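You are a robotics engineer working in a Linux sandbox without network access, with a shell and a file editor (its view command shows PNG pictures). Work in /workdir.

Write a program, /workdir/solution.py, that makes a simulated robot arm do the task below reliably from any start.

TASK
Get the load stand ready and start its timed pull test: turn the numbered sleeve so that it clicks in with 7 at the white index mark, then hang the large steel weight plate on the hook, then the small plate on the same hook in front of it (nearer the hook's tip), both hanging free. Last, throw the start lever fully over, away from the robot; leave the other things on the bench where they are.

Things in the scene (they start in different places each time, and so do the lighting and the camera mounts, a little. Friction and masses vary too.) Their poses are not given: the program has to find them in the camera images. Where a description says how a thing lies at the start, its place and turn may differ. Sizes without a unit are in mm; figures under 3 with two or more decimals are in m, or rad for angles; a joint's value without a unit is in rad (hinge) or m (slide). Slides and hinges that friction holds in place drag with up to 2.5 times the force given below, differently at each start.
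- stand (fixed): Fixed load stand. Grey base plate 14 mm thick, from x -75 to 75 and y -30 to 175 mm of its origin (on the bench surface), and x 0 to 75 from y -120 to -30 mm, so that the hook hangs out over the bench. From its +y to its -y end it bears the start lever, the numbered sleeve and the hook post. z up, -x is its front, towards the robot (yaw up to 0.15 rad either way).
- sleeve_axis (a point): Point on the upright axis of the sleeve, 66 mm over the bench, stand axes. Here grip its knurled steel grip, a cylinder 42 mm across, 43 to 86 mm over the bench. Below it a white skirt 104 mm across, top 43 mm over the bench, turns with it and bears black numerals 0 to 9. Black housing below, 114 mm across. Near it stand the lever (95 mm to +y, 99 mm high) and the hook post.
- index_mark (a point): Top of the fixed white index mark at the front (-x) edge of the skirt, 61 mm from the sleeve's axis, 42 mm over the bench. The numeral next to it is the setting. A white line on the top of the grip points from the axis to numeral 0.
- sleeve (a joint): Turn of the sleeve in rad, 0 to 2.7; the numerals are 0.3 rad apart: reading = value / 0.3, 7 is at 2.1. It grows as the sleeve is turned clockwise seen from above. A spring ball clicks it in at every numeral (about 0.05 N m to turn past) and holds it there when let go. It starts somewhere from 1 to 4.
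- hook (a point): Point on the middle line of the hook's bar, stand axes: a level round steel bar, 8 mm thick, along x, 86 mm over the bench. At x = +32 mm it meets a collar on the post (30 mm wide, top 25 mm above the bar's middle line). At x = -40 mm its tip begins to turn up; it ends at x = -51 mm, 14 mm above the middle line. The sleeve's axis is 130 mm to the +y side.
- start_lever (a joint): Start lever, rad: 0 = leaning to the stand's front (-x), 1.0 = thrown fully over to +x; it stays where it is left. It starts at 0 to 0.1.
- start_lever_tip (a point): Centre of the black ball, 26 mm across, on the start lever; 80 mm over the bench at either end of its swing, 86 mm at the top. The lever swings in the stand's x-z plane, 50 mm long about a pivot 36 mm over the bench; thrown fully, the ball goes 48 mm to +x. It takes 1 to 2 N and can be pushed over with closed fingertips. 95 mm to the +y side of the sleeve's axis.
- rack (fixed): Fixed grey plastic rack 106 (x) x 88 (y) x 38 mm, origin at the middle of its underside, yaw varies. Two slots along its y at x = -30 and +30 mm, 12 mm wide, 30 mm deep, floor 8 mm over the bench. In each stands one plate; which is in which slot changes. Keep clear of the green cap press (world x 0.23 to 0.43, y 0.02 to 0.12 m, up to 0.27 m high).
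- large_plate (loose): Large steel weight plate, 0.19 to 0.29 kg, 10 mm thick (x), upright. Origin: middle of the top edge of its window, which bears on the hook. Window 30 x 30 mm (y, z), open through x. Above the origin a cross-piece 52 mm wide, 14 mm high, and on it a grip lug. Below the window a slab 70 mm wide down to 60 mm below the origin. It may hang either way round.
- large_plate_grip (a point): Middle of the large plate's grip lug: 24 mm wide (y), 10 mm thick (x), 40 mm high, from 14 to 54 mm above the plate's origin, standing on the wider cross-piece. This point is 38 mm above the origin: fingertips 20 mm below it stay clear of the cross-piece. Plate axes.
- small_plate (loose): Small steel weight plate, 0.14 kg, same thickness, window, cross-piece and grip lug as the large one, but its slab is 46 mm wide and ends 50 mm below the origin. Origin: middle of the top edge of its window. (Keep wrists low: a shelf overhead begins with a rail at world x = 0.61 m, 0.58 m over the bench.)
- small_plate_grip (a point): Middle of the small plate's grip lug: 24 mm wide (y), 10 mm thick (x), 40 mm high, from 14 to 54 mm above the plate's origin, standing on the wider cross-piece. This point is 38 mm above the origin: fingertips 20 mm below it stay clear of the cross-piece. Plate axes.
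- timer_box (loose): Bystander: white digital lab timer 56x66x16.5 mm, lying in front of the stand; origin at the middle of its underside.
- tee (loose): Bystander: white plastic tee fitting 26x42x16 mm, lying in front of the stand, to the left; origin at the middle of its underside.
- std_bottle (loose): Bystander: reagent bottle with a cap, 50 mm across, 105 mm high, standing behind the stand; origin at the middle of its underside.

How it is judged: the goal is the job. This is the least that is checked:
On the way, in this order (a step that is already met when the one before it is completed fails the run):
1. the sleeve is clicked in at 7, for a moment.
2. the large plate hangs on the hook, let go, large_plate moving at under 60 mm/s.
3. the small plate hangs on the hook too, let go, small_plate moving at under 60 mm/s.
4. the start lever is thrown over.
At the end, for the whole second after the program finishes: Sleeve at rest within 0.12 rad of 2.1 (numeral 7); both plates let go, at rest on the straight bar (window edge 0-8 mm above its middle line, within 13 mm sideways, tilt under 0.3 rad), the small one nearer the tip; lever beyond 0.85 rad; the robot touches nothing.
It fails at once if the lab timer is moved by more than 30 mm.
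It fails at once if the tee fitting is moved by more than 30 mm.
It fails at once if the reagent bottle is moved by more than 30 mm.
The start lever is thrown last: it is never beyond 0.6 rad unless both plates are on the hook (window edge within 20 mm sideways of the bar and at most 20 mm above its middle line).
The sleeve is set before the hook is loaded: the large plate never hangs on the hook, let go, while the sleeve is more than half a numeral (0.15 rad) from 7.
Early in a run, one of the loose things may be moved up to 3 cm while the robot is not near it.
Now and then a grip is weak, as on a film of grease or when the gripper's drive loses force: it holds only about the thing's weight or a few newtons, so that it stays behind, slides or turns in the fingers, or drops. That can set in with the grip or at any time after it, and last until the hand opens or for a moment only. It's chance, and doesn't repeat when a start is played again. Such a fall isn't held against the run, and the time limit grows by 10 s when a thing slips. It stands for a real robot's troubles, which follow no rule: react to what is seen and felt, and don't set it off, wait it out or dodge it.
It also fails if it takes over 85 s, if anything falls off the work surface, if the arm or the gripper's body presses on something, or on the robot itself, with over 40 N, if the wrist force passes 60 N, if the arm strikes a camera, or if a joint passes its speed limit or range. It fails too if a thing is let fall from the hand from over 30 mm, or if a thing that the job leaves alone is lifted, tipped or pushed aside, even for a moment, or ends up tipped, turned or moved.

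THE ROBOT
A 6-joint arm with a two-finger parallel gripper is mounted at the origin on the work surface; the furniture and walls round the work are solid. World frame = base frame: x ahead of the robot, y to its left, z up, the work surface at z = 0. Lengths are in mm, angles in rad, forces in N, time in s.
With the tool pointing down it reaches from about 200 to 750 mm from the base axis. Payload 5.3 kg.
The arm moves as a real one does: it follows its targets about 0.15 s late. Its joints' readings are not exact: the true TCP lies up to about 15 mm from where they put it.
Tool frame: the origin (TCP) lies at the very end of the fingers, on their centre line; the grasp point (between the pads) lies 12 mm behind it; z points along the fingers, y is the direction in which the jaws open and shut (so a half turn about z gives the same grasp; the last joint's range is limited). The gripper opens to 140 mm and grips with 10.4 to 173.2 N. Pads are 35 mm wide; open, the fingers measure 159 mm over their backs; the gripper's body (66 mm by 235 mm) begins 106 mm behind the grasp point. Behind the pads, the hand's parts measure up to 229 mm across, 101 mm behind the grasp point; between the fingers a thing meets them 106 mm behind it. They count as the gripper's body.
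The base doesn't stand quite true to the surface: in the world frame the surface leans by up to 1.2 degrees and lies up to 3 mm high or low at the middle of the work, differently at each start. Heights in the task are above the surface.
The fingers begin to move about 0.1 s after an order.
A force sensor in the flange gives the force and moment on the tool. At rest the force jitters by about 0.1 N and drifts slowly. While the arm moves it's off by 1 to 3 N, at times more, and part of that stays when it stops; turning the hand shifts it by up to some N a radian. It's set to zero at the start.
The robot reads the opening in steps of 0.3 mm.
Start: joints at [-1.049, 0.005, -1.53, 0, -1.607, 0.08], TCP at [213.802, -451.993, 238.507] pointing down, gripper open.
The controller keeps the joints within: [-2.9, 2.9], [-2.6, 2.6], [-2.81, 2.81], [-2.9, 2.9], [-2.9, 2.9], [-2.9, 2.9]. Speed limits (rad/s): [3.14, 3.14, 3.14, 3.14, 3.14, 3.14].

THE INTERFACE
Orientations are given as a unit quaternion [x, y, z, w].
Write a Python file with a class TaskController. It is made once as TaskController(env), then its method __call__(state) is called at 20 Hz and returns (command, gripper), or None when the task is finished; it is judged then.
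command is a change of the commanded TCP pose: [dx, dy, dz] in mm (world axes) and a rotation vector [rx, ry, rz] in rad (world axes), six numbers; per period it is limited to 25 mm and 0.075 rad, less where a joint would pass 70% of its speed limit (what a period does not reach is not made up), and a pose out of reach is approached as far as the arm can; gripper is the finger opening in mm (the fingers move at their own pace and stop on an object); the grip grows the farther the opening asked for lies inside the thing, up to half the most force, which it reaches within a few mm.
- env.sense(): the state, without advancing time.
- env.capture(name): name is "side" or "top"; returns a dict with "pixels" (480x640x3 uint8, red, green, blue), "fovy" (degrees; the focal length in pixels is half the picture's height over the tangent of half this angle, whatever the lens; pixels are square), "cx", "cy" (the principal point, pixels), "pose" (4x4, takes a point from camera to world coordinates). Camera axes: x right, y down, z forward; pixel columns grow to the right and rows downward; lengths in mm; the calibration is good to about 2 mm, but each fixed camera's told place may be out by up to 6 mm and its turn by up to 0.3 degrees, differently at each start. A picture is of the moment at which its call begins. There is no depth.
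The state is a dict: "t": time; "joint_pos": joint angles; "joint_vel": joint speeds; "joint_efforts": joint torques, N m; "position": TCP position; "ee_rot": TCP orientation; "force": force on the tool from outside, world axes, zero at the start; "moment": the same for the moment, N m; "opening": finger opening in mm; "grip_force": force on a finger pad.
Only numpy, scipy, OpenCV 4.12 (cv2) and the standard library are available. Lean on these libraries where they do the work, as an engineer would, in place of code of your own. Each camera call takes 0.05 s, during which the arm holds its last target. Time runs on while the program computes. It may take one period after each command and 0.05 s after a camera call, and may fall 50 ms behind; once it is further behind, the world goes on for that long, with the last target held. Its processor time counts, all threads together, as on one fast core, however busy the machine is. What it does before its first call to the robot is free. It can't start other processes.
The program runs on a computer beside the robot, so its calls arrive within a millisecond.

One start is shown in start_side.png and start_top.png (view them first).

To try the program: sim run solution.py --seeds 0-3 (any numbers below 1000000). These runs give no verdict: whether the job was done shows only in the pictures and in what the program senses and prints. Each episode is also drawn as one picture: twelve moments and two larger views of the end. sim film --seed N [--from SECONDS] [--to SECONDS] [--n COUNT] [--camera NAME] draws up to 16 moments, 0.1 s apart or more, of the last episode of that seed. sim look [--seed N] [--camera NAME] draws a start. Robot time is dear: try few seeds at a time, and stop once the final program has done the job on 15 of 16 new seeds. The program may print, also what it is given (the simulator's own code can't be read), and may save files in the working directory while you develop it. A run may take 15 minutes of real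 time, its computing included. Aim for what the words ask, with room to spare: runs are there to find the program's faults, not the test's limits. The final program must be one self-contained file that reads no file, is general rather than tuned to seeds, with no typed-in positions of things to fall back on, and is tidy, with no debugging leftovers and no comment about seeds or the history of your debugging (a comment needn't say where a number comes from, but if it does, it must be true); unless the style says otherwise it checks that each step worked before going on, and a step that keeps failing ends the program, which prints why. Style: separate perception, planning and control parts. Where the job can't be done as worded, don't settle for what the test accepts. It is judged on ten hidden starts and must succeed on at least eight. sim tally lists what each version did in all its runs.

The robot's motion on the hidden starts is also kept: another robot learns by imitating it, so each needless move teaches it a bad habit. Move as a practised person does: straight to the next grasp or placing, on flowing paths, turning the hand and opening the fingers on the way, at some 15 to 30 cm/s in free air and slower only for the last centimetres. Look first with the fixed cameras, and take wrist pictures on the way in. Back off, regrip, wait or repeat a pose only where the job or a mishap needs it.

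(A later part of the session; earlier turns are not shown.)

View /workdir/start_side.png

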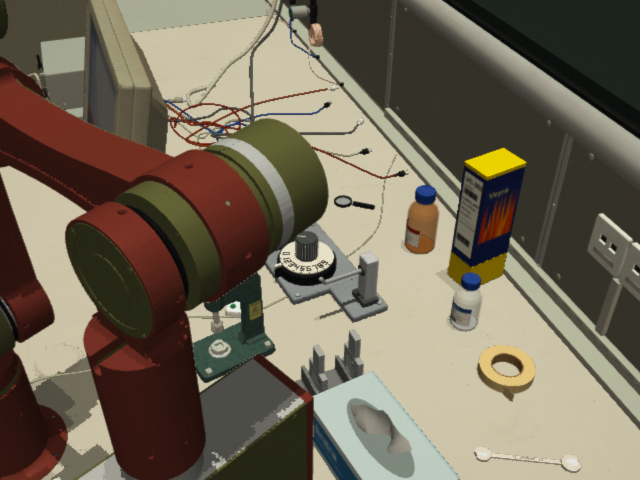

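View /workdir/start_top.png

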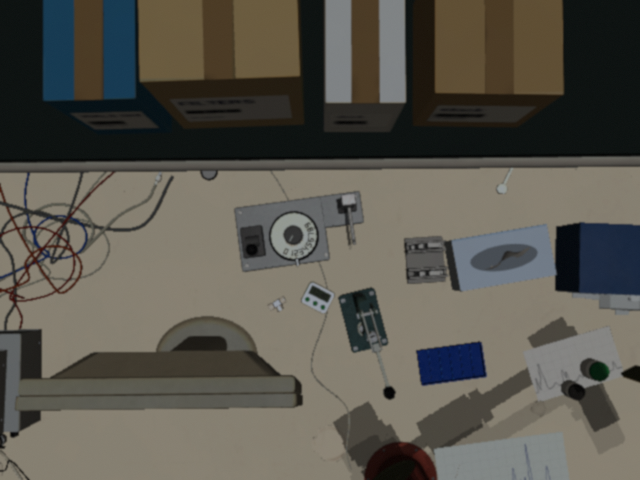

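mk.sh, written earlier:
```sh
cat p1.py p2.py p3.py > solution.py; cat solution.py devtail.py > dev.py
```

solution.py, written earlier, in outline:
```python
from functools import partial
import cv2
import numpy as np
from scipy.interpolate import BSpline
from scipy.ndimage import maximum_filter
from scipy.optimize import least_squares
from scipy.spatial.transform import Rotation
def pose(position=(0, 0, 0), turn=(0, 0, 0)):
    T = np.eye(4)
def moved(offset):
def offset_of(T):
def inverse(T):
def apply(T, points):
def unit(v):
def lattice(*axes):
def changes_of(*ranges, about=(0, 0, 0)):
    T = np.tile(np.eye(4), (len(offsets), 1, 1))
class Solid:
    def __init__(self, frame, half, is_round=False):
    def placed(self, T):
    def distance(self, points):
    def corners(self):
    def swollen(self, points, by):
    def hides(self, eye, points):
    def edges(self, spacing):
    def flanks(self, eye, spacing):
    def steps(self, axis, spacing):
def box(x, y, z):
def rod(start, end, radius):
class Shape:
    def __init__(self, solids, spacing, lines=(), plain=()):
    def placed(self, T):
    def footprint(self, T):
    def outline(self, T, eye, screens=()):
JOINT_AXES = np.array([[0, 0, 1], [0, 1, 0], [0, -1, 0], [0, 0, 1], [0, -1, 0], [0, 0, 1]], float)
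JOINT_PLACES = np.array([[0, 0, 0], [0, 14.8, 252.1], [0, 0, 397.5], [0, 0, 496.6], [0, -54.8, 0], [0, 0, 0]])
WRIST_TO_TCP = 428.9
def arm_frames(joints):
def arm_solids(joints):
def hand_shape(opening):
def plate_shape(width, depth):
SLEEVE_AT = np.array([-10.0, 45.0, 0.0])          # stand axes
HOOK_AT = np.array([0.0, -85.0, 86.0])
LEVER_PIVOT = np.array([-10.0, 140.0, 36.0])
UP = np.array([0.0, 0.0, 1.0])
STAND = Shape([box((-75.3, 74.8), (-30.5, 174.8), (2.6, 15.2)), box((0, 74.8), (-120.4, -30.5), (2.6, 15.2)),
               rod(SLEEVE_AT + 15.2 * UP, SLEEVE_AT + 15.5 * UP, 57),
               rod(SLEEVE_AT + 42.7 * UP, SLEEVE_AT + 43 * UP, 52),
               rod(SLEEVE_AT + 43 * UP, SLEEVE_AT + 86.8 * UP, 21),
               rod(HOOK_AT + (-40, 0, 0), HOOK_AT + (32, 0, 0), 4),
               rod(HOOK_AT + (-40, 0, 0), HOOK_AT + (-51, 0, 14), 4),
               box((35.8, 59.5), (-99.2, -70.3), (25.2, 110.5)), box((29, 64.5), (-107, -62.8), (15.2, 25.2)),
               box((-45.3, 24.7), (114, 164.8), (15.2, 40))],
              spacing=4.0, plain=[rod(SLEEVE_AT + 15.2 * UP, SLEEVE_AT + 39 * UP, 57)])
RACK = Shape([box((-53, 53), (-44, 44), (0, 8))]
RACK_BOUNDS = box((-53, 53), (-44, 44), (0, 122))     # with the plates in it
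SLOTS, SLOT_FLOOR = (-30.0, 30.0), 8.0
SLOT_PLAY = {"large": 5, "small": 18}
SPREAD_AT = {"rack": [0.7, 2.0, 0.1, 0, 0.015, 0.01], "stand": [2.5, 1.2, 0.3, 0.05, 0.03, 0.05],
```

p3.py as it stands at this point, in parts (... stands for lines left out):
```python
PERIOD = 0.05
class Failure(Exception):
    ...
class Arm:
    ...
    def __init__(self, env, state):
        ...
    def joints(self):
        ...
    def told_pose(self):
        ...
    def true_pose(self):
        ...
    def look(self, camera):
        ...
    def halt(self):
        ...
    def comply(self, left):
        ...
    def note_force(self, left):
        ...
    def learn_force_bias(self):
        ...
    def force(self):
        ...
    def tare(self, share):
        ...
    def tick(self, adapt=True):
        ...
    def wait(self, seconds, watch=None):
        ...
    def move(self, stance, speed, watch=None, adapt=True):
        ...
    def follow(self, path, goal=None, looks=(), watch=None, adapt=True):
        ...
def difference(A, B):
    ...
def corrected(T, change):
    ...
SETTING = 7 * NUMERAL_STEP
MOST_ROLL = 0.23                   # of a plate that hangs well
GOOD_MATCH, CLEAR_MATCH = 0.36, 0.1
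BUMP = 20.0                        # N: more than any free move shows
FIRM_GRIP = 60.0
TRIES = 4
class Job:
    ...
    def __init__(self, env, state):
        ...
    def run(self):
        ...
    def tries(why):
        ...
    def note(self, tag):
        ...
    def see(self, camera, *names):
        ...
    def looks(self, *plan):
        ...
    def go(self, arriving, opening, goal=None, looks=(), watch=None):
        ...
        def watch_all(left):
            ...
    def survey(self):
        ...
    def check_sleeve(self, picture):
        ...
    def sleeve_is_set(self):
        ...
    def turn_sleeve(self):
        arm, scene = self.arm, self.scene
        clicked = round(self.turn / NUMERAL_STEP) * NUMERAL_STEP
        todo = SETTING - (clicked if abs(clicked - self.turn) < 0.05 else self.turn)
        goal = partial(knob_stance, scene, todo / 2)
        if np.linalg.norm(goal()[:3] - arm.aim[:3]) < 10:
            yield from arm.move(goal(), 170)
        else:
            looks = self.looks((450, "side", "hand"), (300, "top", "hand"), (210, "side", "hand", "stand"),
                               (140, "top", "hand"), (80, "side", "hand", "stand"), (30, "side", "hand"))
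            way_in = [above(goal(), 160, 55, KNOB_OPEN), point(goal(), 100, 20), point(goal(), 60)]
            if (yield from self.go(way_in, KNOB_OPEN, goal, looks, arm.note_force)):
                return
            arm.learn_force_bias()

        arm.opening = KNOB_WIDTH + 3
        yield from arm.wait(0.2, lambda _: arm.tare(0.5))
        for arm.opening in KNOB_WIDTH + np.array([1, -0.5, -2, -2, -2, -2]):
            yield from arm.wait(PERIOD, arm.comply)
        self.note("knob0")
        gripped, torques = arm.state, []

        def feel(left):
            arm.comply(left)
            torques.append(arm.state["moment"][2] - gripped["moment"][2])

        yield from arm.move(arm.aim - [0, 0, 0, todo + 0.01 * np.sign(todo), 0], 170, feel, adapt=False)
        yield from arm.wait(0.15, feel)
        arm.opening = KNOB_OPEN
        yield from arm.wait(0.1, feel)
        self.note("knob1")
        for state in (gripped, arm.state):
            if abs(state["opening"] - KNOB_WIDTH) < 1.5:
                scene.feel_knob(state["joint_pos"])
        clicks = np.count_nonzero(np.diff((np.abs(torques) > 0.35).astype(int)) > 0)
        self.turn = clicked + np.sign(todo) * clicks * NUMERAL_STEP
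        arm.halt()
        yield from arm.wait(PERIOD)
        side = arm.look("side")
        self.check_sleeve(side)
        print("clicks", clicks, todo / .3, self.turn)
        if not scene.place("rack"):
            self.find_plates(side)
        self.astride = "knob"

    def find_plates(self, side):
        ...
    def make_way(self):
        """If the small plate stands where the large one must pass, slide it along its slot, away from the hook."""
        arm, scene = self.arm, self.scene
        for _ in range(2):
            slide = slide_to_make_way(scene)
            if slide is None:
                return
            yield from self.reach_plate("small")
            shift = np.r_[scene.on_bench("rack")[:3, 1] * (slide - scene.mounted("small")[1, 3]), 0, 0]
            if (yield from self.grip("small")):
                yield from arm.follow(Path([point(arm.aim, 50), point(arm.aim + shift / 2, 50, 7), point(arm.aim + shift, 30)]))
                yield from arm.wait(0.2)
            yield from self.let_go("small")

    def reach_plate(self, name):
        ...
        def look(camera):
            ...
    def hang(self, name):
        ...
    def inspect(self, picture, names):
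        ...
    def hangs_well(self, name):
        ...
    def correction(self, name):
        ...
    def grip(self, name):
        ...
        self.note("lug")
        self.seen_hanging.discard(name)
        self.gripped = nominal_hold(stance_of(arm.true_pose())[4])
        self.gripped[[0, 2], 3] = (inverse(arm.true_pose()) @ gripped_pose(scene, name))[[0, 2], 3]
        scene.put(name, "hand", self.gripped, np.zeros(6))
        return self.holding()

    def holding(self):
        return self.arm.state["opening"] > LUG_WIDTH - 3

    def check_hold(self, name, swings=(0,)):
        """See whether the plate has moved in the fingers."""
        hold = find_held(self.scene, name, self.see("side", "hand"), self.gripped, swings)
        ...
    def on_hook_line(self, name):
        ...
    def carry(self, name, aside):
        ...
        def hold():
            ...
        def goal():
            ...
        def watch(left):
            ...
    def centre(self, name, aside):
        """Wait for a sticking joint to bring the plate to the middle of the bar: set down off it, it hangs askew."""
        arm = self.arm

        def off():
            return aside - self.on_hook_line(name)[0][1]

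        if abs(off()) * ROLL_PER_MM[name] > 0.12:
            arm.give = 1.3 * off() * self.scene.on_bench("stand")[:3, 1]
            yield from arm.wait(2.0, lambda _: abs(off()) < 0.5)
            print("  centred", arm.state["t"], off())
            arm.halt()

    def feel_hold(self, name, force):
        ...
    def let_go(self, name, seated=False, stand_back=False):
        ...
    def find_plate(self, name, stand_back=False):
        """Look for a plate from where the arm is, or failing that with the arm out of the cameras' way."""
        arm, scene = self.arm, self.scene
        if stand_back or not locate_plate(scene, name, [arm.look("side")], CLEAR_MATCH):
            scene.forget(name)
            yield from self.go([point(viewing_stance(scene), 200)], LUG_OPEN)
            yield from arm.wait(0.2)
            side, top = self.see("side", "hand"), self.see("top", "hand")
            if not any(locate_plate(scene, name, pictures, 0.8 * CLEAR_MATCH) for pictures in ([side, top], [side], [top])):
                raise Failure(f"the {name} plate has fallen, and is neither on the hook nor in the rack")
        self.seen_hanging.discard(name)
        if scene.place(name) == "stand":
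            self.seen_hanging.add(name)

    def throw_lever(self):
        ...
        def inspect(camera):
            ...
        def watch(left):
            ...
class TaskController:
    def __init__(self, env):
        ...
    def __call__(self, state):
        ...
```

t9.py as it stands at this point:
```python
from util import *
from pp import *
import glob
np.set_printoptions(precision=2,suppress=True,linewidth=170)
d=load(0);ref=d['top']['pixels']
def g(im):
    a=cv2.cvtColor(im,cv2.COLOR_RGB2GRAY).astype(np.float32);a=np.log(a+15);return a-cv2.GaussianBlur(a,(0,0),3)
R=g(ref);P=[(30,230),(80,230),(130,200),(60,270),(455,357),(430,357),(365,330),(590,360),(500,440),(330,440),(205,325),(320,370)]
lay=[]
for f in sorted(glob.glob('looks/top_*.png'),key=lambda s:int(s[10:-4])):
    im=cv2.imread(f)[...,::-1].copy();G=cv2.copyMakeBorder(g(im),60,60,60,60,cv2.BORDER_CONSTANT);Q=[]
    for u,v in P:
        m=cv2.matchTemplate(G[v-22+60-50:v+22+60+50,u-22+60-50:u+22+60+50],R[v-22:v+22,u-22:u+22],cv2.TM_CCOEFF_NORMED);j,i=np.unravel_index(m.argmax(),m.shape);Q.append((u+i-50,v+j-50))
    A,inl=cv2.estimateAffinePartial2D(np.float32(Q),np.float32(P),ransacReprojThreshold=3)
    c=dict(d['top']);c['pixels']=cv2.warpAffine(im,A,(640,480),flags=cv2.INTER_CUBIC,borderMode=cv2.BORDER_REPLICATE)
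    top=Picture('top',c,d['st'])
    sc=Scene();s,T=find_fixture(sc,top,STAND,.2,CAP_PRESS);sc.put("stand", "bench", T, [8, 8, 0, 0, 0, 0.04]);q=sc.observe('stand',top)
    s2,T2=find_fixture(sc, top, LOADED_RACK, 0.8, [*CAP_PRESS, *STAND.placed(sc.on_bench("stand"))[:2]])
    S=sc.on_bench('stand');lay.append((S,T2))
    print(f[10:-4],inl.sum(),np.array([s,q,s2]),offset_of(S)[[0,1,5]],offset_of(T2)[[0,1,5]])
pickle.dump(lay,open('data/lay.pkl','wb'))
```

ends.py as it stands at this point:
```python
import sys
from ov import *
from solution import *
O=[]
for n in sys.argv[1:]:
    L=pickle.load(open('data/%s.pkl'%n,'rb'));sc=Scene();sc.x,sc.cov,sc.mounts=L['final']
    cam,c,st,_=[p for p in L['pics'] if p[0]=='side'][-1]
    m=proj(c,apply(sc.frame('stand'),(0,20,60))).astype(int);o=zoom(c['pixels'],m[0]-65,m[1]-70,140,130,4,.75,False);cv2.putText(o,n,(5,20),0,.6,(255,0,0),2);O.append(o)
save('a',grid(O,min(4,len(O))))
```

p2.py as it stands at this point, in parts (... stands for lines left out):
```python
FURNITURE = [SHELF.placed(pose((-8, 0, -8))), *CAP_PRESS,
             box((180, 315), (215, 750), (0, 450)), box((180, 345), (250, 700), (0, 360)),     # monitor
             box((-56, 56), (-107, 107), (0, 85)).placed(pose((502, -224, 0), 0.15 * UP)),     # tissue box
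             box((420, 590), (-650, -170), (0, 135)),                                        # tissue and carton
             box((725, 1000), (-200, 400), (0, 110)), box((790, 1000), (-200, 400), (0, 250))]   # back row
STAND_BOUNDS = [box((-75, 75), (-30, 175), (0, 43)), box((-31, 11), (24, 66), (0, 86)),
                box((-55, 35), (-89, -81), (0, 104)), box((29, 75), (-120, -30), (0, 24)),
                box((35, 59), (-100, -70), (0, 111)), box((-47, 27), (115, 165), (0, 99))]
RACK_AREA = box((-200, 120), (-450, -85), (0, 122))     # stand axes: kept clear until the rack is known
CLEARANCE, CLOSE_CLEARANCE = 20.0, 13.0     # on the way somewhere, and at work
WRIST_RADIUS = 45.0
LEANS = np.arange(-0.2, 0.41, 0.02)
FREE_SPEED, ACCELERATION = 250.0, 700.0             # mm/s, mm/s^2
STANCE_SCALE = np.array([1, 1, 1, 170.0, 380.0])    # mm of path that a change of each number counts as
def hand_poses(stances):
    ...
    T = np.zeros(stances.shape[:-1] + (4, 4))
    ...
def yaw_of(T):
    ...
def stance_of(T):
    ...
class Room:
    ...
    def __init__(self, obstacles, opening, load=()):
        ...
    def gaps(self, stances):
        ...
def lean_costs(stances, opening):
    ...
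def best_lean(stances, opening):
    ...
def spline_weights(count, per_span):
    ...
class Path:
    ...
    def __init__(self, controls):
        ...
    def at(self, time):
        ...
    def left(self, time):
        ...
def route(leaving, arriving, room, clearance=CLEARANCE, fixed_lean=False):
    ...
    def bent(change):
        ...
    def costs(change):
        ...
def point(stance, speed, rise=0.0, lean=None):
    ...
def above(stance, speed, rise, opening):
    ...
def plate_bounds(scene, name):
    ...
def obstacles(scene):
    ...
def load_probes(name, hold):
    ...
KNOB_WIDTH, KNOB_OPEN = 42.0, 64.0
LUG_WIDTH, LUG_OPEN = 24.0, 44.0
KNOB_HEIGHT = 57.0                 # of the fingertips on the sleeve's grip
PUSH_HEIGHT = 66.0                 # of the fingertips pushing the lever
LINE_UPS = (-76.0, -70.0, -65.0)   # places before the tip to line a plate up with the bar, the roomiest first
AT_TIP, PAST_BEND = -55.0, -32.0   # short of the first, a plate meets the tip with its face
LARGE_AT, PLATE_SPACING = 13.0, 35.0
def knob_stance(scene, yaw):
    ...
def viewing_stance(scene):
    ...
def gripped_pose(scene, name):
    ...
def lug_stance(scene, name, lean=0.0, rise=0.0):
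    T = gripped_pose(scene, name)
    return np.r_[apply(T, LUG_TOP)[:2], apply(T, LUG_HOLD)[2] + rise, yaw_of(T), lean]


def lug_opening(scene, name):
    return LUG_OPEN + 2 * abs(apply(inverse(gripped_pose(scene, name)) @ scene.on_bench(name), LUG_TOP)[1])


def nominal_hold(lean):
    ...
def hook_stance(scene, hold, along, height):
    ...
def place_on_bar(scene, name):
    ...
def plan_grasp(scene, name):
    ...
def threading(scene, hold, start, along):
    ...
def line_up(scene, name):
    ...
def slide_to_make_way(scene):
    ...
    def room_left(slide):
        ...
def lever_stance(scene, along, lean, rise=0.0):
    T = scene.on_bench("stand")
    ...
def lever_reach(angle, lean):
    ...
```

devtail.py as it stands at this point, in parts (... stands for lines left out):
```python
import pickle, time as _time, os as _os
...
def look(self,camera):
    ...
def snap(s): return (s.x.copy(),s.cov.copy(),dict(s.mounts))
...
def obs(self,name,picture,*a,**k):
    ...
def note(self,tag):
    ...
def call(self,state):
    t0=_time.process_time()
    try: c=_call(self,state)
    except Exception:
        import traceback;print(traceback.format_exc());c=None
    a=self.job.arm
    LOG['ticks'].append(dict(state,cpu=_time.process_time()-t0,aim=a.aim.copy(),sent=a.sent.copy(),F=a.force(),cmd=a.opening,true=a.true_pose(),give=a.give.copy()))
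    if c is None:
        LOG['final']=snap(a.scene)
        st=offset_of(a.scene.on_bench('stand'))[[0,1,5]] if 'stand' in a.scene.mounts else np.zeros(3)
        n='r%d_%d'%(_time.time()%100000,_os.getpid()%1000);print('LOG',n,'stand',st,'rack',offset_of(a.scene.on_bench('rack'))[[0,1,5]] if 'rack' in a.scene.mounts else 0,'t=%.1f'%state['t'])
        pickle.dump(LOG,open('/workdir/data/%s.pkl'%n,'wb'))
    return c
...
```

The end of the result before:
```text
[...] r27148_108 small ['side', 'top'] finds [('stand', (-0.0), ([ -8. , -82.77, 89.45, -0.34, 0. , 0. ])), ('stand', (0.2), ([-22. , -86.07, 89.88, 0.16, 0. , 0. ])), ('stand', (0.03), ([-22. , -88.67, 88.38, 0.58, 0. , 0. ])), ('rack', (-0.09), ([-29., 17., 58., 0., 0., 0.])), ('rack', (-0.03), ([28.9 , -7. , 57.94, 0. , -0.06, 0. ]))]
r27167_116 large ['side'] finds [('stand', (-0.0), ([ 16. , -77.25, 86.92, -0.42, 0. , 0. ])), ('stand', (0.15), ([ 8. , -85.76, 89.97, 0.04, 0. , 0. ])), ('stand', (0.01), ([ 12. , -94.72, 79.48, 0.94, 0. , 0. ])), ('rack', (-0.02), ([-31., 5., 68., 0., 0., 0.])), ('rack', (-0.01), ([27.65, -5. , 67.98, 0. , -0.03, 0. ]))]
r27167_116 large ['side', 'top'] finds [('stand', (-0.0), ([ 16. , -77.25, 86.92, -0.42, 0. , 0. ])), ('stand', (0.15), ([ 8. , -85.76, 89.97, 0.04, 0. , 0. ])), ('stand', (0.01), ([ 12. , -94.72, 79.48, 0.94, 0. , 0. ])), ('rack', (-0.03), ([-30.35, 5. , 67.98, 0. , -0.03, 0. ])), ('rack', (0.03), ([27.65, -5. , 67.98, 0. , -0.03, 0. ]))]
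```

```bash
cd /workdir && python3 - <<'E'
def rep(a,b):
    global s
    assert s.count(a)==1,a
    s=s.replace(a,b)
s=open('p3.py').read()
rep("0.8 * CLEAR_MATCH) for pictures in ([side, top], [side], [top])","CLEAR_MATCH) for pictures in ([side], [top])")
open('p3.py','w').write(s)
s=open('t9.py').read()
s=s.replace("from pp import *","from solution import *").replace("CAP_PRESS);","[PRESS_BOUNDS]);")
i=s.index("    s2,T2=");s=s[:i]+"    r=read_sleeve(sc,top);print(f[10:-4],None if r is None else round(r/.3,2),end=' | ')\n"
open('t21.py','w').write(s)
E
sh mk.sh; python3 t21.py; sim run inj.py --seeds 120 | grep -v drawn | sed 's/np.float32//g;s/array//g;s/  */ /g' | grep -v refind
```

```text
13 4.01 | 100 3.96 | 101 1.98 | 102 4.01 | 103 0.99 | 104 2.09 | 105 3.03 | 106 0.99 | 107 3.96 | 108 4.01 | 109 0.93 | 110 4.01 | 111 3.03 | 112 4.01 | 113 2.97 | 114 0.99 | 115 2.97 | 116 2.97 | 117 1.98 | 118 4.01 | 119 3.96 | 120 0.93 | 121 2.97 | 122 0.99 | 123 0.99 | 124 0.99 | 125 1.98 | 126 1.98 | 127 0.99 | 128 0.99 | 129 1.98 | 130 1.98 | 131 0.93 | 132 4.01 | 133 3.96 | 134 2.97 | 135 3.03 | 136 2.97 | 137 0.93 | 138 1.98 | 139 3.03 | 140 4.01 | 141 2.04 | 142 0.99 | 143 2.04 | 144 0.99 | 145 2.97 | 146 3.03 | 147 3.96 | 148 4.01 | 149 1.98 | 150 2.97 | 151 4.01 | 152 3.03 | 153 0.99 | 154 3.03 | 155 4.01 | 156 1.98 | 157 1.98 | 158 2.97 | 159 4.01 | seed 120: stopped at 24.06 s: the force at the wrist passed 60 N (24.06 s, 0.67 s of it while the program computed)
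 peaks (forces smoothed over 0.04 s; joint_speed as a share of its limit): {'wrist_N': 60.98, 'joint_speed': 0.56}
 printed:
 knob1 t=8.7 [ -2.39 -1.96 -11.21] F [-12.44 -16.77 6.4 ] grip 53.2 41.3 64.0 give [-1.58 -3.2 0.12]
 clicks 6 6.0 2.111848394913139
 margin 0.8118606 0.8267627 False
 >> injected at [-160.4 -26.14 -18.05]
 held [ 1. 0. -24. 0. 0. 0.] -0.02 -0.05
 seat t=13.4 [-107.13 -36.58 120.05] F [-0.91 0.96 -0.61] grip 0.0 20.4 18.0 give [0. 0. 0.]
 large lost lean 0.3213700637302522 [-110.11 -36.71 99.86]
 finds [('stand', (0.01), ([-37. , -75.03, 84.74, -0.9 , 0. , 0. ])), ('stand', (-0.02), ([ 22. , -82.73, 89.75, -0.12, 0. , 0. ])), ('stand', (-0.01), ([ 10. , -95.82, 81.54, 0.74, 0. , 0. ])), ('rack', (0.24), ([-30., 2., 68., 0., 0., 0.]))]
 held [ 0.5 0. -2. 0. 0. 0. ] 0.12 0.12
 held [2. 0. 0. 0. 0. 0.] 0.22 0.23
 >> injected at [-55.7 3.26 19.42]
 seat t=18.9 [13.81 1.08 30.39] F [-1.36 -2.35 3.93] grip 3.7 24.0 18.0 give [ 0.04 -0.87 -0. ]
 large seated lean 0.32347559419792965 [10.17 1.1 9.77]
 finds [('stand', (0.02), ([-34. , -74.57, 81.9 , -0.82, 0. , 0. ])), ('stand', (0.01), ([ -9. , -81.23, 89.32, -0.2 , 0. , 0. ])), ('stand', (-0.01), ([-19. , -94.72, 79.48, 0.94, 0. , 0. ])), ('rack', (-0.03), ([-28.3 , -2. , 67.92, 0. , 0.06, 0. ]))]
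 finds [('stand', (0.28), ([-25. , -74.57, 80.69, -0.82, 0. , 0. ])), ('stand', (-0.01), ([-17. , -79.02, 88.23, -0.32, 0. , 0. ])), ('stand', (0.01), ([ 16. , -95.82, 81.54, 0.74, 0. , 0. ])), ('rack', (-0.02), ([-29.65, -2. , 67.98, 0. , 0.03, 0. ]))]
1 run
```

```bash
cd /workdir && sim film --seed 120 --from 22.6 --to 24.1 --n 12 --camera side && python3 - <<'E'
import cv2,glob,os,numpy as np
f=max(glob.glob('pics/part_*_120.png'),key=os.path.getmtime);im=cv2.imread(f);print(im.shape)
h,w=im.shape[0]//3,im.shape[1]//4
t=[cv2.resize(im[r*h+70:r*h+180,c*w+130:c*w+240],None,fx=4,fy=4,interpolation=cv2.INTER_CUBIC) for r in range(3) for c in range(4)]
cv2.imwrite('pics/a.png',np.vstack([np.hstack(t[i:i+4]) for i in (0,4,8)]))
E
```

View /workdir/pics/a.png

```text
picture: /workdir/pics/part_3_120.png
(675, 1200, 3)
```

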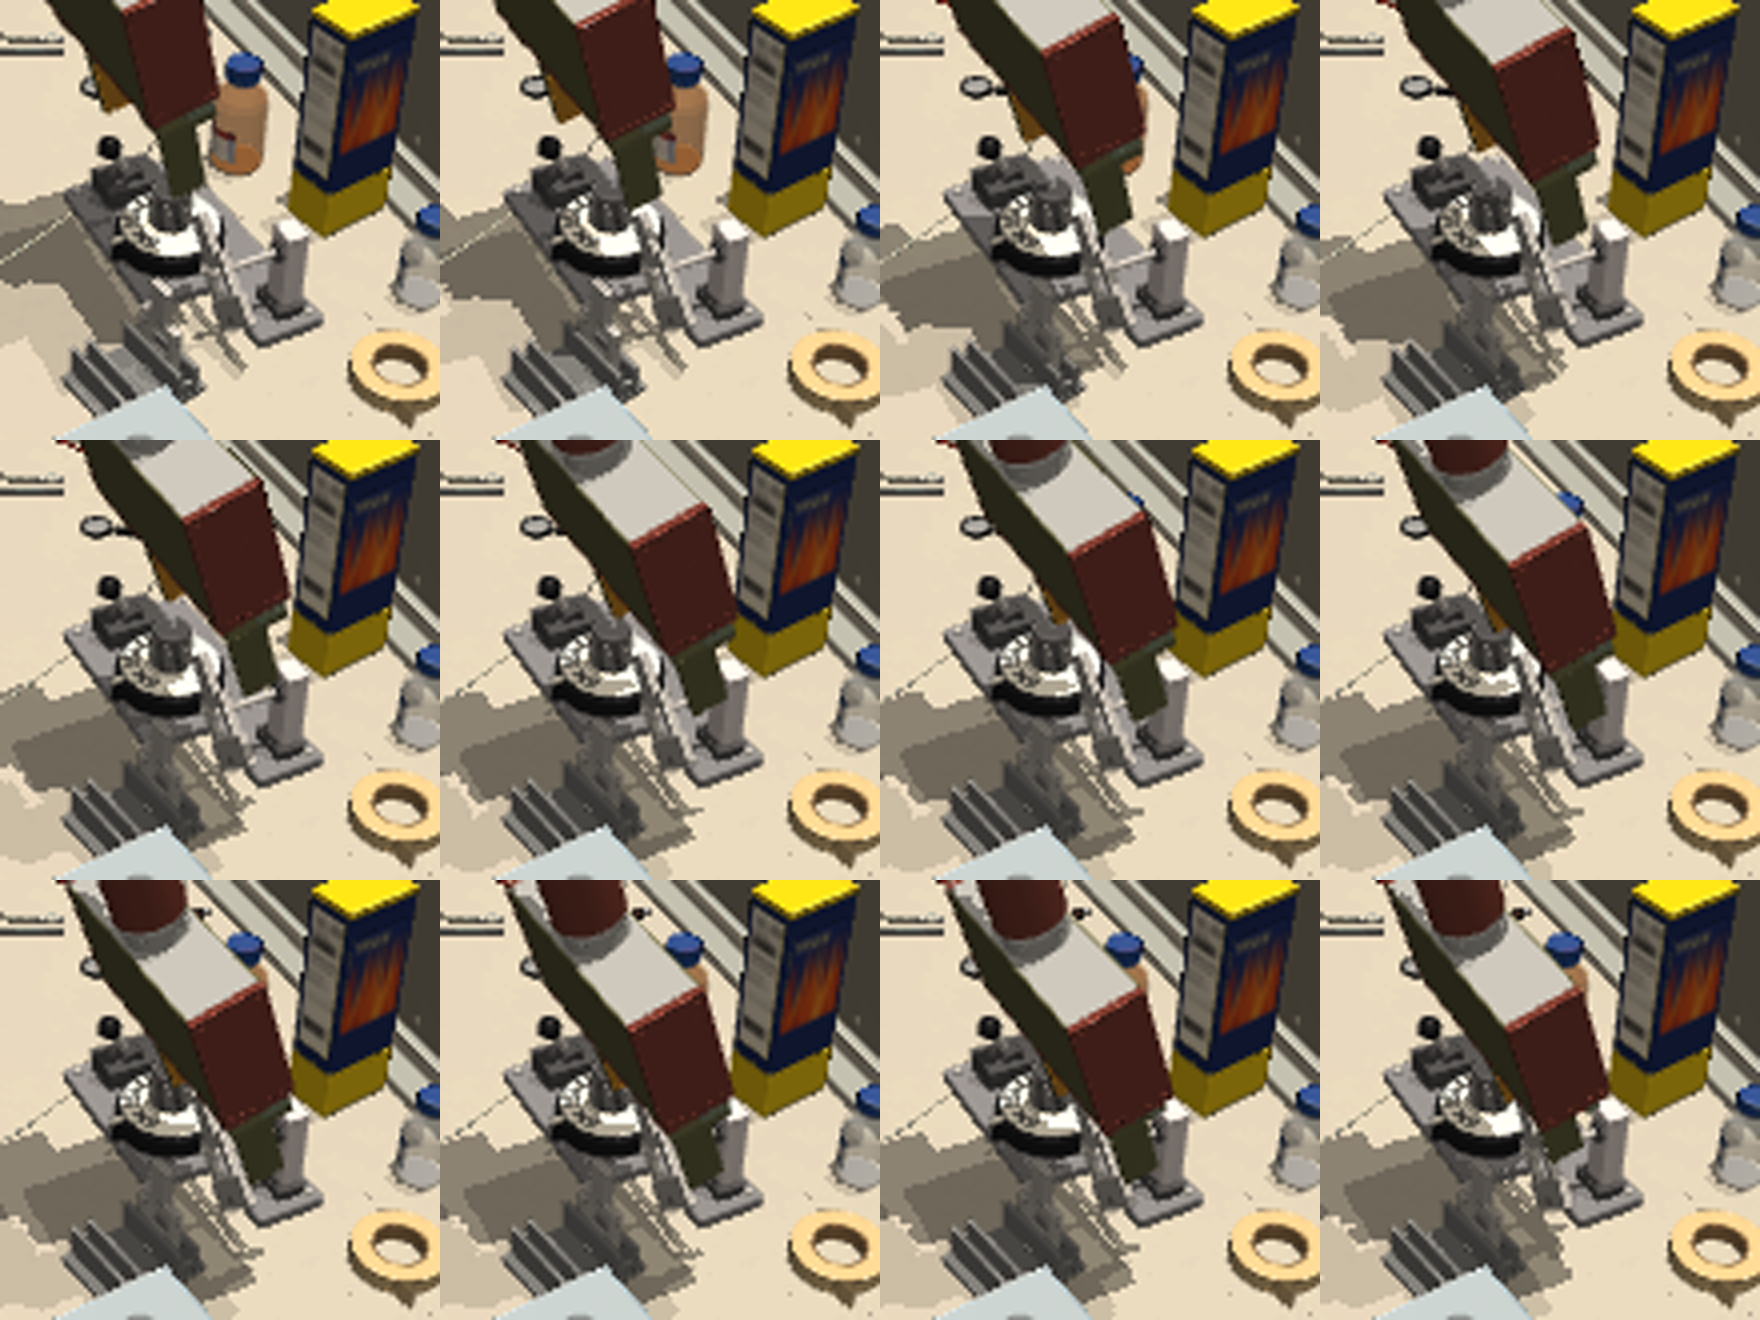

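```bash
cd /workdir && python3 - <<'E'
def rep(a,b):
    global s
    assert s.count(a)==1,a
    s=s.replace(a,b)
s=open('p2.py').read()
rep('''apply(T, LUG_HOLD)[2] + rise, yaw_of(T), lean]''','''apply(T, LUG_HOLD)[2] + rise - lug_sag(lug_opening(scene, name)), yaw_of(T), lean]''')
rep('''    T = gripped_pose(scene, name)
    return np.r_[apply(T, LUG_TOP)[:2], apply(T, LUG_HOLD)[2] + rise - lug_sag(lug_opening(scene, name)), yaw_of(T), lean]''','''    T = gripped_pose(scene, name)
    height = apply(T, LUG_HOLD)[2] + rise - lug_sag(lug_opening(scene, name) - 28)
    return np.r_[apply(T, LUG_TOP)[:2], height, yaw_of(T), lean]''')
rep('''    return LUG_OPEN + 2 * abs(apply(inverse(gripped_pose(scene, name)) @ scene.on_bench(name), LUG_TOP)[1])
''','''    askew = apply(inverse(gripped_pose(scene, name)) @ scene.on_bench(name), LUG_TOP)[1]
    return min(LUG_OPEN + 2 * abs(askew), 140.0)


def lug_sag(opening):
    """How much lower than upright the corner of a lug hanging askew is, when it touches jaws this far open."""
    return max(58 - np.sqrt(max(62 ** 2 - (opening / 2) ** 2, 0)), 0)
''')
open('p2.py','w').write(s)
s=open('p3.py').read()
rep('''        arm, scene = self.arm, self.scene
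        arm.opening = LUG_WIDTH + 3
        yield from arm.wait(0.15, lambda _: arm.tare(0.5))
        yield from arm.wait(1.0, lambda _: arm.state["opening"] < LUG_OPEN)
''','''        arm, scene = self.arm, self.scene
        if arm.opening > LUG_OPEN + 10:
            yield from self.right_plate()
        arm.opening = LUG_WIDTH + 3
        yield from arm.wait(0.15, lambda _: arm.tare(0.5))
''')
rep('''    def holding(self):''','''    def right_plate(self):
        """Close slowly on a plate that hangs askew, rising ahead of its lug so that it swings upright."""
        arm = self.arm
        sag = lug_sag(arm.opening - 28)
        top = arm.aim[2] + sag
        for ahead in np.arange(arm.opening - 14, 0, -2.5):
            arm.aim[2] = top - min(lug_sag(ahead), sag)
            if np.linalg.norm(arm.force()) < 12:
                arm.opening = max(arm.opening - 2.5, LUG_WIDTH + 3)
            yield from arm.tick()
        if arm.opening > LUG_OPEN + 10:
            raise Failure("a plate is jammed askew on the hook")

    def holding(self):''')
open('p3.py','w').write(s)
s=open('devtail.py').read()
rep("    if c is None:\n","    if c is None or np.linalg.norm(a.force())>42 and not LOG.get('final'):\n")
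open('devtail.py','w').write(s)
E
sh mk.sh; cat > r.sh <<'E'
sim run $1 --seeds $2 | grep -v drawn | sed 's/np.float32//g;s/array//g;s/  */ /g'
E
sh r.sh inj.py 120,136 | grep -v refind
```

```text
seed 120: ran (44.97 s, 0.67 s of it while the program computed)
 peaks (forces smoothed over 0.04 s; joint_speed as a share of its limit): {'wrist_N': 24.33, 'joint_speed': 0.56}
 printed:
 knob1 t=8.7 [ -2.49 -2.06 -11.23] F [-10.66 -14.19 8.16] grip 53.1 41.3 64.0 give [-1.62 -3.49 -0.21]
 clicks 6 6.0 2.111848394913139
 margin 0.8118606 0.8573915 False
 >> injected at [-160.46 -26.14 -18.05]
 held [ 1. 0. -24. 0. 0. 0.] -0.02 -0.02
 seat t=13.4 [-107.22 -36.59 120.1 ] F [-1.46 -0.44 0.48] grip 0.0 20.4 18.0 give [0. 0. 0.]
 large lost lean 0.32133641046362516 [-110.2 -36.73 99.91]
 finds [('stand', (0.0), ([-36. , -74.79, 83.93, -0.86, 0. , 0. ])), ('stand', (-0.01), ([ -6. , -84.24, 89.97, -0.04, 0. , 0. ])), ('stand', (-0.01), ([-33. , -96.14, 82.42, 0.66, 0. , 0. ])), ('rack', (0.23), ([-30., 2., 68., 0., 0., 0.]))]
 held [ 0.5 0. -2. 0. 0. 0. ] 0.11 0.11
 held [2. 0. 0. 0. 0. 0.] 0.25 0.25
 >> injected at [-57.52 3.05 19.54]
 seat t=18.9 [13. 1.1 30.92] F [-1.21 -1.91 3.78] grip 3.2 24.0 18.0 give [ 0.04 -0.87 0. ]
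 large seated lean 0.3233299720468825 [ 9.44 1.11 10.32]
 finds [('stand', (0.01), ([-35. , -74.79, 82.71, -0.86, 0. , 0. ])), ('stand', (-0.01), ([ -8. , -88.77, 89.32, 0.2 , 0. , 0. ])), ('stand', (-0.02), ([ 2. , -95.43, 80.69, 0.82, 0. , 0. ])), ('rack', (-0.04), ([-28.3 , -2. , 67.92, 0. , 0.06, 0. ]))]
 finds [('stand', (0.25), ([-26. , -74.57, 80.69, -0.82, 0. , 0. ])), ('stand', (-0.02), ([ -8. , -81.23, 89.32, -0.2 , 0. , 0. ])), ('stand', (0.02), ([-12. , -95.63, 81.11, 0.78, 0. , 0. ])), ('rack', (-0.03), ([-29.65, 1. , 67.98, 0. , 0.03, 0. ]))]
 seat t=28.2 [18.8 1.53 24.26] F [-7.44 -2.17 6.2 ] grip 85.9 23.4 18.0 give [ 0.07 -1.52 0. ]
 large seated lean 0.32258144460576216 [16.07 1.58 4.11]
 held [ 1. 0. -2. 0. 0. 0.] 0.17 0.17
 held [0. 0. 0. 0. 0. 0.] 0.15 0.15
 >> injected at [-63.14 3.1 27.59]
 held [ 0. 0. -2. 0. 0. 0.] 0.27 0.27
 seat t=32.8 [-14.62 3.71 26.47] F [-5.18 1.99 10. ] grip 86.6 23.4 18.0 give [ 0.09 -1.92 0. ]
 small seated lean 0.2621887583693405 [-17.61 3.73 6.39]
 centred 32.9167 -0.352153842073224
 seat t=39.3 [-13.84 1.86 22.64] F [-9.08 0.61 16.79] grip 86.5 23.4 18.0 give [ 0.06 -1.37 0. ]
 small seated lean 0.28228512223962354 [-16.51 1.89 3.63]
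 centred 39.8167 -0.26537166009055846
 lever t=43.1 [-14.17 142.59 65.31] F [-12.71 -1.5 4.88] grip 6.0 0.6 0.0 give [0. 0. 0.]
 lever 1.0
 Done: the sleeve is at 7, both plates hang and the lever is over.
 LOG r29197_300 stand [672.23 83.42 0.05] rack [547. -30.42 0.2 ] t=43.6
seed 136: ran (43.68 s, 0.68 s of it while the program computed)
 peaks (forces smoothed over 0.04 s; joint_speed as a share of its limit): {'wrist_N': 28.93, 'joint_speed': 0.35}
 printed:
 knob1 t=7.7 [ -1.53 -1.09 -11. ] F [-9.53 -7.81 24.39] grip 49.7 41.0 64.0 give [-1.61 -1.69 3.5 ]
 clicks 4 4.000000000000001 2.0943951023931953
 margin 0.84795725 0.73206925 False
 >> injected at [ -89.13 -143.32 -18.05]
 held [ 2. 0. -32. 0. 0. 0.] -0.0 -0.0
 seat t=11.9 [-83.13 -74.47 52.86] F [-0.35 0.16 -0.81] grip 0.0 20.4 18.0 give [0. 0. 0.]
 large lost lean 0.1210466984258118 [-83.35 -74.34 31.86]
 finds [('stand', (0.03), ([-27. , -74.37, 81.11, -0.78, 0. , 0. ])), ('stand', (0.06), ([ 24. , -86.52, 89.89, 0.08, 0. , 0. ])), ('stand', (0.04), ([ 3. , -95.82, 81.54, 0.74, 0. , 0. ])), ('rack', (0.29), ([-30., -1., 68., 0., 0., 0.]))]
 held [1. 0. 0. 0. 0. 0.] 0.28 0.28
 held [1. 0. 0. 0. 0. 0.] 0.29 0.29
 >> injected at [-56.89 -0.5 24.61]
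 seat t=17.1 [ 8.68 -0.08 30.39] F [-1.12 -2.02 4.45] grip 2.0 24.0 18.0 give [-0.03 0.3 -0. ]
 large seated lean 0.121366657689801 [ 8.34 -0.09 9.61]
 finds [('stand', (-0.01), ([-16. , -75.89, 85.58, -0.5 , 0. , 0. ])), ('stand', (0.1), ([-29. , -84.24, 89.97, -0.04, 0. , 0. ])), ('stand', (0.01), ([-32. , -93.87, 78.36, 1.06, 0. , 0. ])), ('rack', (-0.02), ([-31.7 , 3. , 67.92, 0. , -0.06, 0. ]))]
 finds [('stand', (-0.02), ([ 24. , -74.01, 81.97, -0.7 , 0. , 0. ])), ('stand', (0.2), ([-30., -85., 90., -0., 0., 0.])), ('stand', (-0.01), ([ -9. , -95.21, 80.27, 0.86, 0. , 0. ])), ('rack', (-0.02), ([-31.35, 3. , 67.98, 0. , -0.03, 0. ]))]
 seat t=23.9 [14. -0.47 25.29] F [-4.9 0.2 5.84] grip 86.6 23.4 18.0 give [-0.05 0.52 0. ]
 large seated lean 0.12170277006180781 [13.89 -0.51 4.19]
 held [1. 0. 0. 0. 0. 0.] 0.25 0.25
 held [ 1. 0. -2. 0. 0. 0.] 0.2 0.2
 >> injected at [-64.1 -0.05 26.39]
 seat t=28.1 [-50.75 2.81 43.12] F [-20.29 -4.69 22.42] grip 86.6 23.4 18.0 give [ 0.01 -0.07 -0. ]
 small blocked lean 0.08122205027294893 [-50.86 2.77 22.45]
 feel 4.452994203683943 [-20.66 -2.62 22.42]
 held [-3.8 0. -9.95 0. 0.06 0. ] 0.17 -0.03
 held [ 0. 0. -22. 0. 0. 0.] 0.01 0.18
 seat t=30.1 [-18.41 1.95 34.39] F [-2.73 -0.18 5.93] grip 86.6 23.4 18.0 give [-0.04 0.41 0. ]
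 small seated lean 0.14122205027294893 [-20.35 1.92 3.61]
 seat t=36.6 [-20.93 -1.1 23.05] F [-1.72 -0.12 11.61] grip 86.5 23.4 18.0 give [-0.11 1.04 0. ]
 small seated lean 0.06029586510616656 [-21.03 -1.11 3.71]
 centred 38.575 0.9624496511608793
 lever t=41.8 [-16.19 139.59 66. ] F [-4.15 0.1 -0.43] grip 1.9 0.6 0.0 give [0. 0. 0.]
 lever 0.9500000000000001
 Done: the sleeve is at 7, both plates hang and the lever is over.
 LOG r29190_302 stand [576.98 220.3 0.1 ] rack [541.15 -12.01 0.08] t=42.3
2 run
```

```bash
cd /workdir && python3 - <<'E'
s=open('p3.py').read()
s=s.replace("arm.give = 1.3 * off() * self","arm.give = (off() + 1.2 * np.sign(off())) * self").replace("abs(off()) < 0.5)","abs(off()) < 0.6)")
open('p3.py','w').write(s)
E
sh mk.sh; sh r.sh dev.py 20-27 | grep -v "refind large"
```

```text
seed 20: ran (26.32 s, 0.57 s of it while the program computed)
 peaks (forces smoothed over 0.04 s; joint_speed as a share of its limit): {'wrist_N': 18.4, 'joint_speed': 0.43}
 printed:
 knob1 t=8.8 [ -1.95 -1.55 -11.21] F [-10.21 -14.52 -2.29] grip 53.3 41.3 64.0 give [-0.83 -2.93 -0.48]
 clicks 6 6.0 2.0943951023931953
 margin 0.7473104 0.3811487 False
 held [0.5 0. 0. 0. 0. 0. ] 0.18 0.19
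 held [ 0.5 0. -2. 0. 0. 0. ] 0.2 0.2
 seat t=16.3 [13.46 -0.1 25.11] F [-4.49 0.27 9.34] grip 86.6 23.4 18.0 give [0. 0.08 0. ]
 large seated lean 0.2609723221411906 [13.92 -0.1 4.49]
 refind small side 0.13 [-0.48 -4.3 0. 0. 0. -0. ] 0.0
 held [0. 0. 0. 0. 0. 0.] 0.21 0.21
 held [ 0. 0. -2. 0. 0. 0.] 0.24 0.24
 seat t=21.2 [-20.73 -0.1 25.32] F [-5.9 -0.53 8.88] grip 86.6 23.4 18.0 give [0. 0.08 0. ]
 small seated lean 0.20035770999307265 [-19.56 -0.1 4.72]
 refind small side 0.2 [ 1. 0.54 -0.03 -0.08 -0. -0. ] -0.08
 refind small top 0.12 [ 1. -0.27 0.02 0.04 0. 0. ] -0.04
 lever t=24.4 [-15.76 139.72 65.63] F [-3.29 0.4 -1.5 ] grip 1.2 0.6 0.0 give [0. 0. 0.]
 lever 0.9500000000000001
 Done: the sleeve is at 7, both plates hang and the lever is over.
 LOG r29254_359 stand [651.07 165.96 -0. ] rack [598.73 -35.33 -0.23] t=25.0
seed 21: ran (25.59 s, 0.39 s of it while the program computed)
 peaks (forces smoothed over 0.04 s; joint_speed as a share of its limit): {'wrist_N': 24.6, 'joint_speed': 0.4}
 printed:
 knob1 t=7.9 [ -1.57 -1.74 -10.36] F [-8.43 -9.84 20.44] grip 50.6 41.0 64.0 give [-1.65 -2.15 2. ]
 clicks 4 4.000000000000001 2.0943951023931953
 margin 0.8365127 0.9310653 False
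 held [0.5 0. 0. 0. 0. 0. ] 0.26 0.26
 held [1. 0. 0. 0. 0. 0.] 0.27 0.27
 seat t=15.0 [14.41 -0.12 25.03] F [-4.12 -0.51 6.38] grip 86.6 23.4 18.0 give [-0. 0.11 0. ]
 large seated lean 0.2207947051144757 [14.11 -0.12 4.37]
 refind small side 0.19 [ 0.14 -0.32 0.01 0. -0. -0. ] 0.0
 held [0.5 0. 0. 0. 0. 0. ] 0.3 0.3
 held [1. 0. 0. 0. 0. 0.] 0.27 0.27
 seat t=20.5 [-18.6 -0.28 25.5 ] F [-6.01 -0.42 8.22] grip 86.6 23.4 18.0 give [-0. 0.3 -0. ]
 small seated lean 0.12141455783201993 [-19. -0.3 4.71]
 refind small side 0.23 [2. 0. 0. 0. 0. 0.] -0.0
 refind small top 0.1 [-1. 0. 0. 0. 0. 0.] -0.0
 lever t=23.7 [-16.74 140.1 65.88] F [-4.32 0.82 -2.2 ] grip 1.7 0.6 0.0 give [0. 0. 0.]
 lever 0.9500000000000001
 Done: the sleeve is at 7, both plates hang and the lever is over.
 LOG r29253_360 stand [614.92 210.51 0.01] rack [588.66 -53.7 0.26] t=24.2
seed 22: ran (25.19 s, 0.44 s of it while the program computed)
 peaks (forces smoothed over 0.04 s; joint_speed as a share of its limit): {'wrist_N': 28.79, 'joint_speed': 0.38}
 printed:
 knob1 t=8.4 [ -1.37 -0.61 -11.15] F [-9.57 -6.33 22.32] grip 52.7 41.3 64.0 give [-2.16 -1.41 3.87]
 clicks 6 6.0 2.129301687433082
 margin 0.86544865 0.58596706 False
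 held [0.5 0. 0. 0. 0. 0. ] 0.28 0.28
 held [0.5 0. 0. 0. 0. 0. ] 0.22 0.22
 seat t=15.1 [14.64 -0.07 25.07] F [-3.08 0.25 8.2 ] grip 86.6 23.4 18.0 give [-0.01 0.12 0. ]
 large seated lean 0.10123508244919568 [14.14 -0.07 4.24]
 refind small side 0.13 [-0.59 -1.13 -0. 0. 0.01 0. ] 0.0
 held [ 0.5 0. -0. 0. 0. 0. ] 0.25 0.25
 held [ 1. 0. -0. 0. 0. 0.] 0.19 0.19
 seat t=20.1 [-18.84 -0.3 25.23] F [-6.52 -0.83 9.18] grip 86.6 23.4 18.0 give [-0.01 0.34 -0. ]
 small seated lean 0.021113151236061452 [-18.66 -0.32 4.42]
 refind small side 0.25 [1. 0. 0. 0. 0. 0.] -0.0
 refind small top 0.06 [-1. -0.54 -0.03 0.08 -0. -0. ] 0.08
 lever t=23.3 [-16.22 139.78 66.06] F [-2.94 -0.16 -1.78] grip 1.3 0.6 0.0 give [0. 0. 0.]
 lever 0.9500000000000001
 Done: the sleeve is at 7, both plates hang and the lever is over.
 LOG r29262_365 stand [567.63 207.03 0.04] rack [514.64 9.38 -0.1 ] t=23.8
seed 23: ran (24.09 s, 0.44 s of it while the program computed)
 peaks (forces smoothed over 0.04 s; joint_speed as a share of its limit): {'wrist_N': 28.43, 'joint_speed': 0.35}
 printed:
 knob1 t=7.4 [ -3.03 -2.4 -10.77] F [ -6.06 -11.68 17.31] grip 53.1 41.3 64.0 give [-0.32 -4.71 3.16]
 clicks 4 4.000000000000001 2.0943951023931953
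 margin 0.6976224 0.4573815 False
 held [ 0.5 0. -2. 0. 0. 0. ] 0.17 0.17
 held [ 0.5 0. -2. 0. 0. 0. ] 0.23 0.23
 seat t=14.1 [12.71 -0.14 25.64] F [-6.92 1.34 10.05] grip 86.4 23.4 18.0 give [ 0.01 0.11 -0. ]
 large seated lean 0.08107172954957696 [13.12 -0.14 4.89]
 refind small side 0.07 [-0.16 0.54 -0.01 0. 0.03 -0. ] 0.0
 held [ 0.5 0. -0. 0. 0. 0. ] 0.09 0.09
 held [ 0.5 0. -2. 0. 0. 0. ] 0.19 0.19
 seat t=19.0 [-21.71 -0.35 25.96] F [-1.96 0.58 4.25] grip 86.6 23.4 18.0 give [0.04 0.42 0. ]
 small seated lean 0.0009971279200898032 [-21.73 -0.38 5.12]
 refind small side 0.18 [1. 0. 0. 0. 0. 0.] -0.0
 refind small top 0.09 [-1. -0. -0. -0. -0. -0.] -0.0
 lever t=22.2 [-16.38 139.87 65.69] F [-5.11 -0.32 -1.94] grip 1.6 0.6 0.0 give [0. 0. 0.]
 lever 1.0
 Done: the sleeve is at 7, both plates hang and the lever is over.
 LOG r29257_363 stand [571.37 143.55 -0.1 ] rack [514.12 -60.54 -0.27] t=22.7
seed 24: ran (24.87 s, 0.33 s of it while the program computed)
 peaks (forces smoothed over 0.04 s; joint_speed as a share of its limit): {'wrist_N': 9.29, 'joint_speed': 0.44}
 printed:
 knob1 t=8.2 [ 0.38 -0.48 -11.03] F [-4.31 1.61 4.28] grip 49.3 41.0 64.0 give [ 0. -0.01 0. ]
 clicks 5 5.0 2.111848394913139
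 margin 0.87050974 0.69944406 False
 held [0.5 0. 0. 0. 0. 0. ] 0.31 0.31
 held [0.5 0. 0. 0. 0. 0. ] 0.28 0.28
 seat t=14.8 [12.25 -0.14 26.09] F [-4.62 -0.3 9.27] grip 86.4 23.4 18.0 give [-0. 0.2 -0. ]
 large seated lean 0.28089966457866006 [12.97 -0.14 5.34]
 refind small side 0.29 [-0.25 -0.27 -0.01 0. 0.01 0. ] 0.0
 held [0.5 0. 0. 0. 0. 0. ] 0.27 0.27
 held [0.5 0. 0. 0. 0. 0. ] 0.22 0.22
 seat t=19.8 [-18.72 0.12 25.21] F [-5. -0.58 8.68] grip 86.6 23.4 18.0 give [-0. 0.39 0. ]
 small seated lean 0.26107961622611703 [-17.98 0.1 4.38]
 refind small side 0.17 [1. 0. 0. 0. 0. 0.] -0.0
 refind small top 0.18 [ 0. -0. -0. -0. -0. -0.] -0.0
 lever t=23.0 [-15.45 139.81 65.78] F [-2.34 -0.03 -0.66] grip 1.2 0.6 0.0 give [0. 0. 0.]
 lever 1.0
 Done: the sleeve is at 7, both plates hang and the lever is over.
 LOG r29301_393 stand [659.55 128.42 0. ] rack [610.68 -73.7 -0.12] t=23.5
seed 25: ran (26.15 s, 0.3 s of it while the program computed)
 peaks (forces smoothed over 0.04 s; joint_speed as a share of its limit): {'wrist_N': 9.8, 'joint_speed': 0.41}
 printed:
 knob1 t=8.6 [ 0.83 -0.01 -11.11] F [-1.28 3.93 1.94] grip 48.9 41.0 64.0 give [ 0.06 0.08 -0.03]
 clicks 6 6.0 2.129301687433082
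 margin 0.7662002 0.48829293 False
 held [0. 0. 0. 0. 0. 0.] 0.25 0.25
 held [0. 0. 0. 0. 0. 0.] 0.19 0.19
 seat t=15.8 [14.3 -0.07 25.46] F [-4.41 0.72 8.23] grip 86.6 23.4 18.0 give [ 0.01 0.08 -0. ]
 large seated lean 0.22174680087897636 [14.02 -0.07 4.36]
 refind small side 0.16 [ 0.81 2.11 -0.01 0. -0.01 0. ] 0.0
 held [0.5 0. 0. 0. 0. 0. ] 0.25 0.25
 held [0.5 0. 0. 0. 0. 0. ] 0.16 0.16
 seat t=21.1 [-18.08 -0.05 25.05] F [-5.66 0.18 10.18] grip 86.5 23.4 18.0 give [ 0. 0.04 -0. ]
 small seated lean 0.16124271264323253 [-18.67 -0.05 4.31]
 refind small side 0.12 [ 1. 0.27 -0.01 -0.04 -0. -0. ] -0.04
 refind small top 0.15 [-1. -0.27 0.01 0.04 0. 0. ] -0.0
 lever t=24.2 [-15.54 139.97 65.86] F [-4.65 0.83 -0.67] grip 1.9 0.6 0.0 give [0. 0. 0.]
 lever 0.9500000000000001
 Done: the sleeve is at 7, both plates hang and the lever is over.
 LOG r29304_396 stand [641.37 158.81 -0.13] rack [487.46 -63.22 -0.1 ] t=24.8
seed 26: ran (25.41 s, 0.41 s of it while the program computed)
 peaks (forces smoothed over 0.04 s; joint_speed as a share of its limit): {'wrist_N': 32.89, 'joint_speed': 0.47}
 printed:
 knob1 t=8.4 [-4.38 -2.19 -9.75] F [ 1.85 -8.53 10.09] grip 52.8 41.3 64.0 give [-1.17 -5.17 5.82]
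 clicks 6 6.0 2.111848394913139
 margin 0.892375 0.7030568 False
 held [ 2. 0. -2. 0. 0. 0.] 0.1 0.1
 held [ 2. 0. -2. 0. 0. 0.] 0.26 0.26
 seat t=15.1 [14.61 0.18 25.04] F [-5.67 -0.54 8.45] grip 86.6 23.4 18.0 give [ 0. 0.18 -0. ]
 large seated lean 0.12107632989866592 [14.23 0.17 4.21]
 refind small side 0.27 [ 0.41 0.47 0. 0. -0. -0. ] 0.0
 held [ 2. 0. -30. 0. 0. 0.] -0.01 -0.01
 held [ 2. 0. -2. 0. 0. 0.] 0.22 0.22
 seat t=20.3 [-17.61 -0.47 24.62] F [-1.41 -0.19 5.4 ] grip 86.6 23.4 18.0 give [0.01 0.41 0. ]
 small seated lean 0.16109345668493655 [-17.88 -0.5 3.78]
 refind small side 0.27 [ 1. -0. -0. -0. -0. -0.] -0.0
 refind small top 0.14 [ 0. 0.27 -0.01 -0.04 -0. -0. ] -0.04
 lever t=23.5 [-16.52 139.77 65.85] F [-5.87 -0.65 -0.88] grip 2.3 0.6 0.0 give [0. 0. 0.]
 lever 0.9500000000000001
 Done: the sleeve is at 7, both plates hang and the lever is over.
 LOG r29315_409 stand [586. 203.37 -0.01] rack [576.87 -1.61 0.27] t=24.1
seed 27: ran (28.02 s, 0.47 s of it while the program computed)
 peaks (forces smoothed over 0.04 s; joint_speed as a share of its limit): {'wrist_N': 9.49, 'joint_speed': 0.35}
 printed:
 knob1 t=8.6 [ 1.91 0.76 -11.25] F [ 0.46 6.99 -0.43] grip 49.8 41.0 64.0 give [-0.4 0.58 0.52]
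 clicks 5 5.0 2.0943951023931953
 margin 0.81021833 0.15849483 False
 held [ 0.5 0. -12. 0. 0. 0. ] 0.07 0.04
 held [ 0.5 0. -6. 0. 0. 0. ] 0.12 0.1
 seat t=16.3 [10.01 -0.16 26.47] F [-5.15 -0.97 8.86] grip 86.0 23.4 18.0 give [0.03 0.2 0. ]
 large seated lean 0.02089924422303352 [12.07 -0.16 5.73]
 refind small side 0.03 [ 0.96 11.99 -0.01 0. 0.03 -0. ] 0.0
 held [ 1. 0. -2. 0. 0. 0.] 0.01 0.01
 held [ 2. 0. -10. 0. 0. 0.] 0.03 0.0
 seat t=22.9 [-23.79 -0.22 46.56] F [-1.71 -0.9 7.12] grip 86.6 22.8 18.0 give [ 0.03 0.22 -0. ]
 small seated lean 0.060918244013484266 [-23.35 -0.23 4.88]
 refind small side 0.1 [ 0. 0.54 -0.03 -0.08 0. 0. ] -0.08
 refind small top 0.1 [ 2. 1.06 -0.24 -0.16 -0. -0. ] -0.24
 lever t=26.1 [-16.25 139.78 65.69] F [-3.23 0.58 -2.34] grip 1.7 0.6 0.0 give [0. 0. 0.]
 lever 1.0
 Done: the sleeve is at 7, both plates hang and the lever is over.
 LOG r29309_417 stand [546.55 312.36 -0.13] rack [521.94 -69.85 -0.32] t=26.7
8 run
```

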